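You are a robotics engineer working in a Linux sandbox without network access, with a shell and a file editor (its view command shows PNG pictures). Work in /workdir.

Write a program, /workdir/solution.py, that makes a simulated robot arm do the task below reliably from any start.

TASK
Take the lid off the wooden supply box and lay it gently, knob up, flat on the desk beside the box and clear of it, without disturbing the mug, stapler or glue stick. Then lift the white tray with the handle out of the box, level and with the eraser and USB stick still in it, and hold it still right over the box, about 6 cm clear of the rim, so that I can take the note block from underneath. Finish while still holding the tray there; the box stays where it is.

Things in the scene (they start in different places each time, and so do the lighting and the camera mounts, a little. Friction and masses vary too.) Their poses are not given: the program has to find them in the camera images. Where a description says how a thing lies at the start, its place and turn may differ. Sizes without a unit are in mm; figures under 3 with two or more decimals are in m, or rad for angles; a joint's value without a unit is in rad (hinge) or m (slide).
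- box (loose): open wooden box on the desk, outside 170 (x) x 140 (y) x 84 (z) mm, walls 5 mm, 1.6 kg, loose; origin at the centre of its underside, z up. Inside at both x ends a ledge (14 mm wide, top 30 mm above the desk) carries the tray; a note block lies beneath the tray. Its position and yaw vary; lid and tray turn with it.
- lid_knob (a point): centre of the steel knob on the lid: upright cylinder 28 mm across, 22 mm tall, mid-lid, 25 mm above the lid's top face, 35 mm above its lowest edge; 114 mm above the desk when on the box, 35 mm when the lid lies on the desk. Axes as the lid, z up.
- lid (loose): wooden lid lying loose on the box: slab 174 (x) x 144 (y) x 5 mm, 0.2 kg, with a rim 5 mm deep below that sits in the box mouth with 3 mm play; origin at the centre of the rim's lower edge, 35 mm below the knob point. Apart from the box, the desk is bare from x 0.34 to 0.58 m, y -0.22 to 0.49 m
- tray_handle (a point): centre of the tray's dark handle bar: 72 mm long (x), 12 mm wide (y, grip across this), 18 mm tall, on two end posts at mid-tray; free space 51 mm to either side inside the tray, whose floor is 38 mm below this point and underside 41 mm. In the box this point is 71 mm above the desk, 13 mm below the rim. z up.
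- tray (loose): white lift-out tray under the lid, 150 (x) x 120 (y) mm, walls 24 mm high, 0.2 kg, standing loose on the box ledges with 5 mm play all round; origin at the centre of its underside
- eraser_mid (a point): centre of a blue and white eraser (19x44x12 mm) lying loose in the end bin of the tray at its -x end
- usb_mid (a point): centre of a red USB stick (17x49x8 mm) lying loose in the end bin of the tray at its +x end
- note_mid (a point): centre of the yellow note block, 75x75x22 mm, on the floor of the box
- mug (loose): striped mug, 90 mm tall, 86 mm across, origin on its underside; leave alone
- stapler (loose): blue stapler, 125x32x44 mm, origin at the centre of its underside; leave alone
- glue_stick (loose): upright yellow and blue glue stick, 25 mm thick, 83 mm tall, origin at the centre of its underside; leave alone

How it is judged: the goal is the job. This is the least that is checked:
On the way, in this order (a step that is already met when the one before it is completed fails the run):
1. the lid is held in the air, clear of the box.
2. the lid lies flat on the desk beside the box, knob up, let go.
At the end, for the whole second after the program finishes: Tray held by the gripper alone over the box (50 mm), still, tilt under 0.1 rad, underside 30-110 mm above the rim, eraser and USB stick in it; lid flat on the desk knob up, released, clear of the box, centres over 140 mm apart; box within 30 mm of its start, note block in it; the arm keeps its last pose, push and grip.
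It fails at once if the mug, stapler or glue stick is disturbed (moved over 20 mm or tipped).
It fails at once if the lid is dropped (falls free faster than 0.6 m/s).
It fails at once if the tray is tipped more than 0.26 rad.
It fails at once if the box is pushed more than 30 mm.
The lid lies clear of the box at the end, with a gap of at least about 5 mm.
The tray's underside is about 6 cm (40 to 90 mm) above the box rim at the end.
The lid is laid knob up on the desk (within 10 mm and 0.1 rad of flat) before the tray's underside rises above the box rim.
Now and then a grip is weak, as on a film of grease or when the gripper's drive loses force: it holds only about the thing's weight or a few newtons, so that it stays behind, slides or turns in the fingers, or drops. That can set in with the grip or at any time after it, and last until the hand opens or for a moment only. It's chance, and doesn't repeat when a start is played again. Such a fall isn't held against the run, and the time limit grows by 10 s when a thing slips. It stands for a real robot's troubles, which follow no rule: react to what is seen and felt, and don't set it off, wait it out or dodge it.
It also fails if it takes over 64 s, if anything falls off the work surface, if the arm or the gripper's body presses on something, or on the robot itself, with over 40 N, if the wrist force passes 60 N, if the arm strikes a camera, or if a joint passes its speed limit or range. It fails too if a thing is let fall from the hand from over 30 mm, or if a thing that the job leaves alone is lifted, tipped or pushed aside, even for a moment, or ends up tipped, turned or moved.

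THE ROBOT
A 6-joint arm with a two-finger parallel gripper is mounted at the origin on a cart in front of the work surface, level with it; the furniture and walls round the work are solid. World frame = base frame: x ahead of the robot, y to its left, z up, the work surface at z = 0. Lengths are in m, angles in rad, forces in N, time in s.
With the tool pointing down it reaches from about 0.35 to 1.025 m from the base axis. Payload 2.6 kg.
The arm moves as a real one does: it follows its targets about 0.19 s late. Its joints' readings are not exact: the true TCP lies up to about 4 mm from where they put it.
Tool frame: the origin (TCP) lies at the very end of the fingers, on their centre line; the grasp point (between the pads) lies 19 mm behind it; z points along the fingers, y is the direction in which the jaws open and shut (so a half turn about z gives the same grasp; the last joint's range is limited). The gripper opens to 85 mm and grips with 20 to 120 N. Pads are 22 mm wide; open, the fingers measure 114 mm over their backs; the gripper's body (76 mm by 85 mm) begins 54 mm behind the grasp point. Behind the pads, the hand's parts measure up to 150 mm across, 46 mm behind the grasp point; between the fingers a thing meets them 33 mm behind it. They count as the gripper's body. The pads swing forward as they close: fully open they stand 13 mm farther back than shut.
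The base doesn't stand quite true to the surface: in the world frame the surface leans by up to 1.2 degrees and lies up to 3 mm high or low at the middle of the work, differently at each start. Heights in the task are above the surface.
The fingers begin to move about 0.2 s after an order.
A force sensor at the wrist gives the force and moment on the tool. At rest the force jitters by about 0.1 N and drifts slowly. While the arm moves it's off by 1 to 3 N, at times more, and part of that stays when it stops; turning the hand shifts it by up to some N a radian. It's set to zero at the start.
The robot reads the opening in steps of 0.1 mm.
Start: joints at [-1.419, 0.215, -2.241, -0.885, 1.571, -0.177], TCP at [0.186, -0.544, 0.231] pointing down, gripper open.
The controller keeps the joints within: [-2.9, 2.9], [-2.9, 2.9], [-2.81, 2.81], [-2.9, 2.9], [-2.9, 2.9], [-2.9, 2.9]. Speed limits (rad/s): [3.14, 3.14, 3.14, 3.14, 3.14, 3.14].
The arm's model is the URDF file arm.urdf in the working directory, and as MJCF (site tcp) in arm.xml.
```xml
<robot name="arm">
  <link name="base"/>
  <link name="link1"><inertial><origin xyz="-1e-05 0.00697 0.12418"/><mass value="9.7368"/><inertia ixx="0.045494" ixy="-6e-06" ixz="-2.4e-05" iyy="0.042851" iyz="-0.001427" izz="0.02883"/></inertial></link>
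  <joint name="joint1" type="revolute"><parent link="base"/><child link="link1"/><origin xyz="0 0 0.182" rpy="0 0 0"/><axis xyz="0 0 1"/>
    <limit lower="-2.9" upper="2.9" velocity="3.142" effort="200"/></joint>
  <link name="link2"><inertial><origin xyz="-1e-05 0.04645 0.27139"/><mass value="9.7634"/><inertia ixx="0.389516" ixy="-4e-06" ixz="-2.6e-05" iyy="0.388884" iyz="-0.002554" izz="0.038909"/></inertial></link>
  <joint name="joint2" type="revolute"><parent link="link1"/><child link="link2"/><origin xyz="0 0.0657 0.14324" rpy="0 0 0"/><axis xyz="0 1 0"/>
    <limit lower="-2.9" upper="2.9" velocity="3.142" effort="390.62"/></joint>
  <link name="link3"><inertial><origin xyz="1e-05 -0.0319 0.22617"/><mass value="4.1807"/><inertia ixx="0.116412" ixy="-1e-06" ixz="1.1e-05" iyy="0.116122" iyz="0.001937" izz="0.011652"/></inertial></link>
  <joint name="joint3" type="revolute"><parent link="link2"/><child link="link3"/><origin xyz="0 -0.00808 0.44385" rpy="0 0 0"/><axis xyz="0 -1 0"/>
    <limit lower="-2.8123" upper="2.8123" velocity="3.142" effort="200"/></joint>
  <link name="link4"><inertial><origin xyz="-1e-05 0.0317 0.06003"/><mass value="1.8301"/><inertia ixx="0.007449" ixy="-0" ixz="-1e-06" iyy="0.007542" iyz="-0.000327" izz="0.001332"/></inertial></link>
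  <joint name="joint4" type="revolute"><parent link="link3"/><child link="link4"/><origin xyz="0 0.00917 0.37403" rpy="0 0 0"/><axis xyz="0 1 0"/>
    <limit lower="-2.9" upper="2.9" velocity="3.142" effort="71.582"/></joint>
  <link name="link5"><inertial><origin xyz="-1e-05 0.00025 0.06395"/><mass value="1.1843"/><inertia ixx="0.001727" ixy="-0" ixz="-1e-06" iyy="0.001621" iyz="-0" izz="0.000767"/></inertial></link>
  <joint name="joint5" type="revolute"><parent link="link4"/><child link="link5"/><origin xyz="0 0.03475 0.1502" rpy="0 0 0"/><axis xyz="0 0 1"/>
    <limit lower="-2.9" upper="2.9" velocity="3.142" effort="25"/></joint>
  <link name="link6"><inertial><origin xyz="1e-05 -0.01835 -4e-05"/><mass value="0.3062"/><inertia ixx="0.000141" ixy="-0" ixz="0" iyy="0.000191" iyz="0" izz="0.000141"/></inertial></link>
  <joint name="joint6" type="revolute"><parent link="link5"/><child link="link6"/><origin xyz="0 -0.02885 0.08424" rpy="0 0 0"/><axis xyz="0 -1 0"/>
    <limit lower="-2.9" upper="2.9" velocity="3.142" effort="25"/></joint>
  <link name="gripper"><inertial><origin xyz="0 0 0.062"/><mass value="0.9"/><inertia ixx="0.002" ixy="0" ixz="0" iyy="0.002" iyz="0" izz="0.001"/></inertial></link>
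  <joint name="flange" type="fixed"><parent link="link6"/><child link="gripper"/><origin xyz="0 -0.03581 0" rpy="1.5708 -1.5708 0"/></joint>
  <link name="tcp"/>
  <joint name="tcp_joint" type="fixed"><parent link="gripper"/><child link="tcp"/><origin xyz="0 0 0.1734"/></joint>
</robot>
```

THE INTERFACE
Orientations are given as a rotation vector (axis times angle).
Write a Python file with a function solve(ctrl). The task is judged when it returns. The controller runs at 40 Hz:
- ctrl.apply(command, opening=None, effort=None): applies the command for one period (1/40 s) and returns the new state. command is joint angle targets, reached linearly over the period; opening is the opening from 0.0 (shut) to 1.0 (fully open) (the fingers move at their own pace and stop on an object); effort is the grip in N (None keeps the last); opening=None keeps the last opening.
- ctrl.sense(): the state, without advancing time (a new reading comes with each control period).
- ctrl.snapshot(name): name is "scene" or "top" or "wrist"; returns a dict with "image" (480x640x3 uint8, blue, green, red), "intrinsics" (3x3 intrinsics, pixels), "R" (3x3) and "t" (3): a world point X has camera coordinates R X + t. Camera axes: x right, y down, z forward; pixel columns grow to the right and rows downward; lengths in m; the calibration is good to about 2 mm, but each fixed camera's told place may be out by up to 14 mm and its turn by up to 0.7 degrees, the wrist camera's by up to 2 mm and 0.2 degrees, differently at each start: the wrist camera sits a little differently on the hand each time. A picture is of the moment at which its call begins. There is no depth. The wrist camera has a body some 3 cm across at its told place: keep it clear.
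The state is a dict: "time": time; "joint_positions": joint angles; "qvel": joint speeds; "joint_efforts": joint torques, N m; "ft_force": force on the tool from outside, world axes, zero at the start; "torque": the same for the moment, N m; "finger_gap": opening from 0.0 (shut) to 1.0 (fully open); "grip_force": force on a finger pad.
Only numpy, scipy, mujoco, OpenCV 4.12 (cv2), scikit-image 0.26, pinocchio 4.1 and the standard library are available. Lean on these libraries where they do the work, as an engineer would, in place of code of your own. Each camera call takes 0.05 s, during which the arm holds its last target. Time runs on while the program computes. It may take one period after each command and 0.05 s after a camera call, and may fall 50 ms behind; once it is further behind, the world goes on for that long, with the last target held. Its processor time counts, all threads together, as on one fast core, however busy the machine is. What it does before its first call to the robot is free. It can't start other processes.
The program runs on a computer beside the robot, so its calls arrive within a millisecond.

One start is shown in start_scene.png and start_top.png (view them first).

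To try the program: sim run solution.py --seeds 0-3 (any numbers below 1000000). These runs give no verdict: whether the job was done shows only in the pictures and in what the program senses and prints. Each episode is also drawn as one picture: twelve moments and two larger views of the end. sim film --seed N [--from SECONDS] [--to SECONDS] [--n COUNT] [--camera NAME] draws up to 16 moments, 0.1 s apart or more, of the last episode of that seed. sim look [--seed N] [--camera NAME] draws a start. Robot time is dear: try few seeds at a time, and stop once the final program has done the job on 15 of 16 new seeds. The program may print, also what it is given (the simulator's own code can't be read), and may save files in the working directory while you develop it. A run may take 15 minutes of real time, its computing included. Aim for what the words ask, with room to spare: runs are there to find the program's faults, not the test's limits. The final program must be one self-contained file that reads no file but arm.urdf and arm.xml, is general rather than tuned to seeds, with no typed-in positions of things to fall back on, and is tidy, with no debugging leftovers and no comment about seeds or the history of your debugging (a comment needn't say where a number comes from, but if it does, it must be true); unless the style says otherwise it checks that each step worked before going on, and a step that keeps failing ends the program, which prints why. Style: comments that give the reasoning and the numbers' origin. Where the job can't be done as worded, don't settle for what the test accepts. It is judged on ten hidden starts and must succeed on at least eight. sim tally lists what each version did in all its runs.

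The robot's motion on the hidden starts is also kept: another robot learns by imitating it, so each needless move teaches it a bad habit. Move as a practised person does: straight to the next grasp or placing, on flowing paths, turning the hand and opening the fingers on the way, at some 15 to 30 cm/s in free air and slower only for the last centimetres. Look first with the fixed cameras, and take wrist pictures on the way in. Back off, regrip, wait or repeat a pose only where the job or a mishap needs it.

View /workdir/start_scene.png

View /workdir/start_top.png

```bash
cd /workdir; ls -la; cat arm.xml; sim --help; sim run --help; sim look --help; sim film --help; nproc
```

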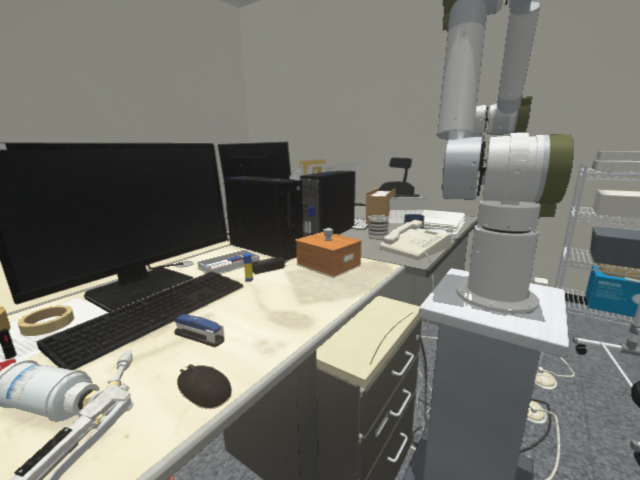

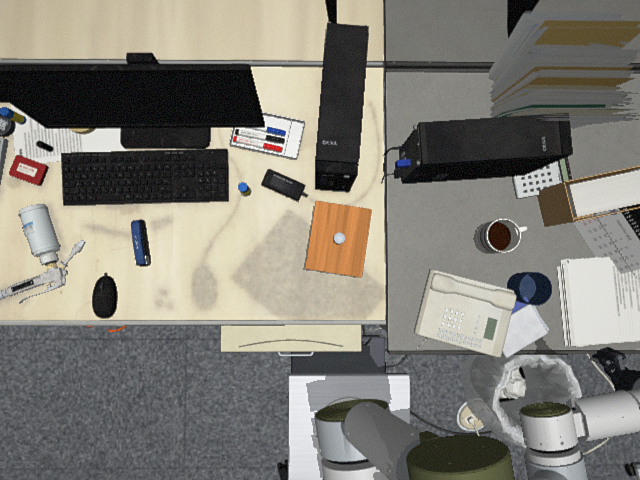

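```text
total 932
drwxr-xr-x  3 agent agent   4096 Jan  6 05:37 .
drwxr-xr-x 23 root  root    4096 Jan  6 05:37 ..
-rw-r--r--  1 agent agent   3045 Jan  1  1970 arm.urdf
-rw-r--r--  1 agent agent   2092 Jan  1  1970 arm.xml
drwxr-xr-x  2 agent agent   4096 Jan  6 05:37 pics
-rw-r--r--  1 agent agent 377855 Jan  1  1970 start_scene.png
-rw-r--r--  1 agent agent 550825 Jan  1  1970 start_top.png
<mujoco model="arm">
  <compiler angle="radian" eulerseq="XYZ"/>
  <worldbody>
    <body name="link1" pos="0 0 0.182" euler="0 0 0">
      <joint name="joint1" axis="0 0 1" range="-2.9 2.9" armature="3.66"/>
      <inertial pos="-1e-05 0.00697 0.12418" mass="9.7368" fullinertia="0.045494 0.042851 0.02883 -6e-06 -2.4e-05 -0.001427"/>
      <body name="link2" pos="0 0.0657 0.14324" euler="0 0 0">
        <joint name="joint2" axis="0 1 0" range="-2.9 2.9" armature="9.1"/>
        <inertial pos="-1e-05 0.04645 0.27139" mass="9.7634" fullinertia="0.389516 0.388884 0.038909 -4e-06 -2.6e-05 -0.002554"/>
        <body name="link3" pos="0 -0.00808 0.44385" euler="0 0 0">
          <joint name="joint3" axis="0 -1 0" range="-2.8123 2.8123" armature="3.07"/>
          <inertial pos="1e-05 -0.0319 0.22617" mass="4.1807" fullinertia="0.116412 0.116122 0.011652 -1e-06 1.1e-05 0.001937"/>
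          <body name="link4" pos="0 0.00917 0.37403" euler="0 0 0">
            <joint name="joint4" axis="0 1 0" range="-2.9 2.9" armature="0.421"/>
            <inertial pos="-1e-05 0.0317 0.06003" mass="1.8301" fullinertia="0.007449 0.007542 0.001332 -0 -1e-06 -0.000327"/>
            <body name="link5" pos="0 0.03475 0.1502" euler="0 0 0">
              <joint name="joint5" axis="0 0 1" range="-2.9 2.9" armature="0.151"/>
              <inertial pos="-1e-05 0.00025 0.06395" mass="1.1843" fullinertia="0.001727 0.001621 0.000767 -0 -1e-06 -0"/>
              <body name="link6" pos="0 -0.02885 0.08424" euler="0 0 0">
                <joint name="joint6" axis="0 -1 0" range="-2.9 2.9" armature="0.138"/>
                <inertial pos="1e-05 -0.01835 -4e-05" mass="0.3062" fullinertia="0.000141 0.000191 0.000141 -0 0 0"/>
                <body name="gripper" pos="0 -0.03581 0" euler="1.5708 -1.5708 0">
                  <inertial pos="0 0 0.062" mass="0.9" diaginertia="0.002 0.002 0.001"/>
                  <site name="tcp" pos="0 0 0.1734"/>
                </body>
              </body>
            </body>
          </body>
        </body>
      </body>
    </body>
  </worldbody>
</mujoco>usage: sim [-h] {run,look,film,tally} ...

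positional arguments:
  {run,look,film,tally}

options:
  -h, --help            show this help message and exit
usage: sim run [-h] [--seeds SEEDS] [--film] program

positional arguments:
  program

options:
  -h, --help     show this help message and exit
  --seeds SEEDS
  --film
usage: sim look [-h] [--seed SEED] [--camera CAMERA]

options:
  -h, --help       show this help message and exit
  --seed SEED
  --camera CAMERA
usage: sim film [-h] [--seed SEED] [--from START] [--to STOP] [--n N]
                [--camera CAMERA]

options:
  -h, --help       show this help message and exit
  --seed SEED
  --from START
  --to STOP
  --n N
  --camera CAMERA
4
```

```bash
cd /workdir; for s in 1 2 3 4 5 6 7 8 9 10 11 12; do sim look --seed $s --camera top; done; sim look --seed 1 --camera wrist; ls pics; cat arm.urdf | head -5
```

```text
picture: /workdir/pics/look_1.png
picture: /workdir/pics/look_2.png
picture: /workdir/pics/look_3.png
picture: /workdir/pics/look_4.png
picture: /workdir/pics/look_5.png
picture: /workdir/pics/look_6.png
picture: /workdir/pics/look_7.png
picture: /workdir/pics/look_8.png
picture: /workdir/pics/look_9.png
picture: /workdir/pics/look_10.png
picture: /workdir/pics/look_11.png
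picture: /workdir/pics/look_12.png
picture: /workdir/pics/look_13.png
look_1.png
look_10.png
look_11.png
look_12.png
look_13.png
look_2.png
look_3.png
look_4.png
look_5.png
look_6.png
look_7.png
look_8.png
look_9.png
<robot name="arm">
  <link name="base"/>
  <link name="link1"><inertial><origin xyz="-1e-05 0.00697 0.12418"/><mass value="9.7368"/><inertia ixx="0.045494" ixy="-6e-06" ixz="-2.4e-05" iyy="0.042851" iyz="-0.001427" izz="0.02883"/></inertial></link>
  <joint name="joint1" type="revolute"><parent link="base"/><child link="link1"/><origin xyz="0 0 0.182" rpy="0 0 0"/><axis xyz="0 0 1"/>
    <limit lower="-2.9" upper="2.9" velocity="3.142" effort="200"/></joint>
```

```bash
cd /workdir; python3 -c "
import cv2,numpy as np
ims=[cv2.imread(f'pics/look_{i}.png') for i in range(1,13)]
print(ims[0].shape)
ims=[i[100:380,80:580] for i in ims]
cv2.imwrite('m.png',np.vstack([np.hstack(ims[r*3:r*3+3]) for r in range(4)]))"
```

View /workdir/m.png

View /workdir/pics/look_13.png

```text
(480, 640, 3)
```

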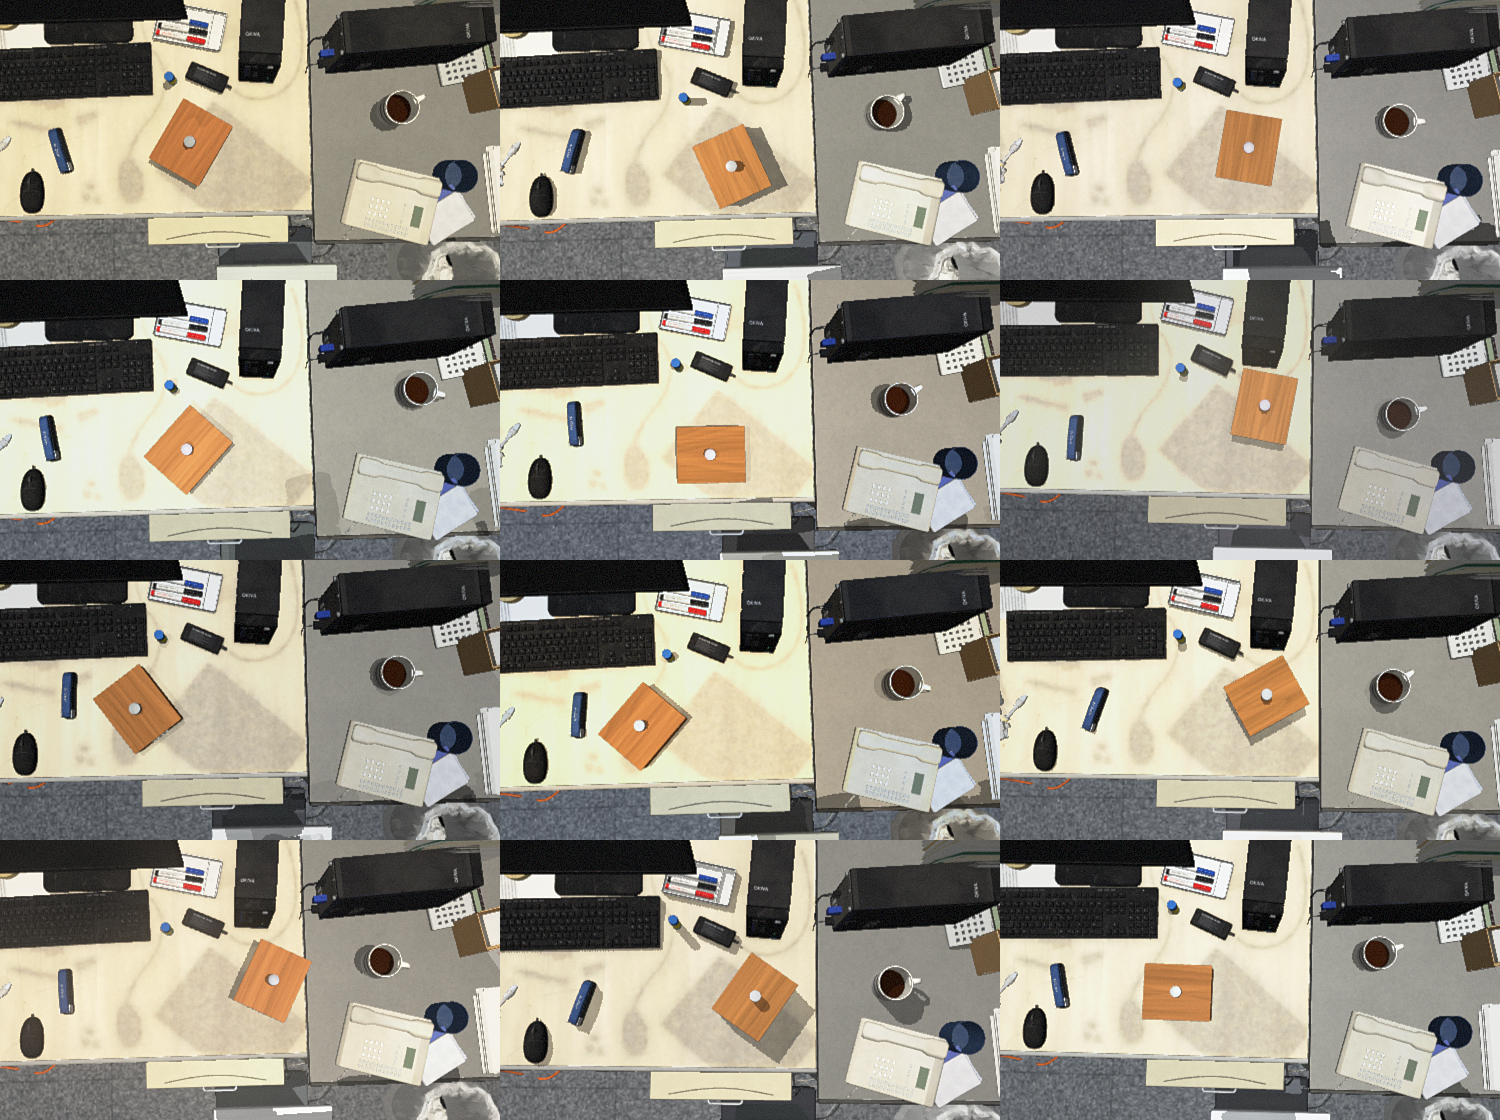

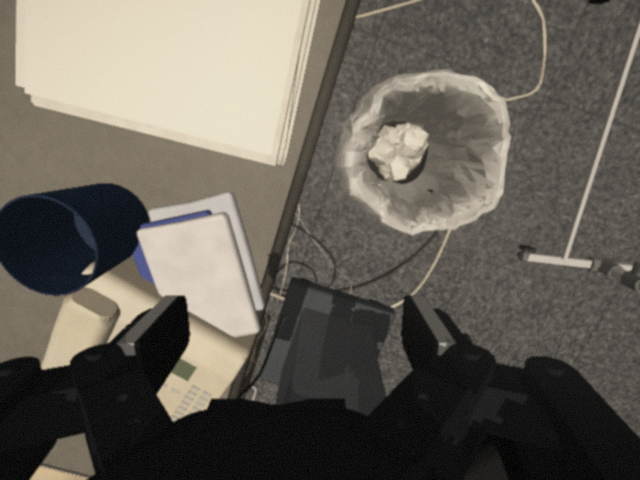

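```bash
cd /workdir; mkdir -p dev; cat > dev/probe.py <<'E'
import numpy as np, mujoco, pickle, time
def solve(ctrl):
    np.set_printoptions(precision=4,suppress=True)
    m=mujoco.MjModel.from_xml_path('arm.xml');d=mujoco.MjData(m)
    s=ctrl.sense();print(s)
    d.qpos[:]=s['joint_positions'];mujoco.mj_kinematics(m,d)
    p=d.site_xpos[0];R=d.site_xmat[0].reshape(3,3);print(p,R)
    o={}
    for n in ['top','scene','wrist']:
        c=ctrl.snapshot(n);o[n]=c
        C=-np.array(c['R']).T@c['t']
        print(n,c.keys(),np.array(c['intrinsics']),np.array(c['R']),C,sep='\n')
    print('cam in tool',R.T@(C-p),R.T@np.array(c['R']).T)
    print(__file__)
    pickle.dump(o,open(f'/workdir/dev/probe_{time.time():.2f}.pkl','wb'))
E
sim run dev/probe.py --seeds 10; ls dev pics
```

```text
seed 10: ran (1.45 s)
  peaks (forces smoothed over 0.04 s; joint_speed as a share of its limit): {'wrist_N': 1.19, 'joint_speed': 0.0}
  printed:
    {'time': 0.0, 'joint_positions': array([-1.4194,  0.2206, -2.2464, -0.8809,  1.5708, -0.1775]), 'qvel': array([-0.0004,  0.0088, -0.0075,  0.0075,  0.    ,  0.0002]), 'joint_efforts': array([  0.2904, -34.4441,  21.8027,  -6.4538,   0.0899,   0.0021]), 'ft_force': array([0., 0., 0.]), 'torque': array([-0.0112,  0.0072,  0.0062]), 'grip_force': 0.0, 'finger_gap': 0.9995316159250586}
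    [ 0.185  -0.5398  0.2246] [[ 0.3229 -0.9464 -0.0023]
     [-0.9463 -0.3229  0.0151]
     [-0.0151 -0.0027 -0.9999]]
    top
    dict_keys(['image', 'intrinsics', 'R', 't'])
    [[524.4275   0.     323.4641]
     [  0.     524.4275 230.308 ]
     [  0.       0.       1.    ]]
    [[-0.0314 -0.9995 -0.0006]
     [-0.998   0.0313 -0.0556]
     [ 0.0556 -0.0011 -0.9985]]
    [0.44   0.076  1.4313]
    scene
    dict_keys(['image', 'intrinsics', 'R', 't'])
    [[318.4908   0.     317.1653]
     [  0.     318.4908 240.6639]
     [  0.       0.       1.    ]]
    [[-0.7852 -0.6187  0.0278]
     [-0.1969  0.2067 -0.9584]
     [ 0.5872 -0.758  -0.2841]]
    [-0.0864  0.8835  0.3855]
    wrist
    dict_keys(['image', 'intrinsics', 'R', 't'])
    [[355.3442   0.     319.2963]
     [  0.     355.3442 238.7179]
     [  0.       0.       1.    ]]
    [[-0.9461 -0.3238 -0.0027]
     [-0.3117  0.9085  0.2784]
     [-0.0877  0.2643 -0.9604]]
    [ 0.1994 -0.6078  0.3654]
    cam in tool [ 0.0668  0.008  -0.1418] [[ 0.0009 -0.9645 -0.2639]
     [ 1.      0.0009  0.0002]
     [ 0.     -0.2639  0.9645]]
    /workdir/dev/probe.py
1 run
dev:
probe.py
probe_1799215930.47.pkl

pics:
look_1.png
look_10.png
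look_11.png
look_12.png
look_13.png
look_2.png
look_3.png
look_4.png
look_5.png
look_6.png
look_7.png
look_8.png
look_9.png
```

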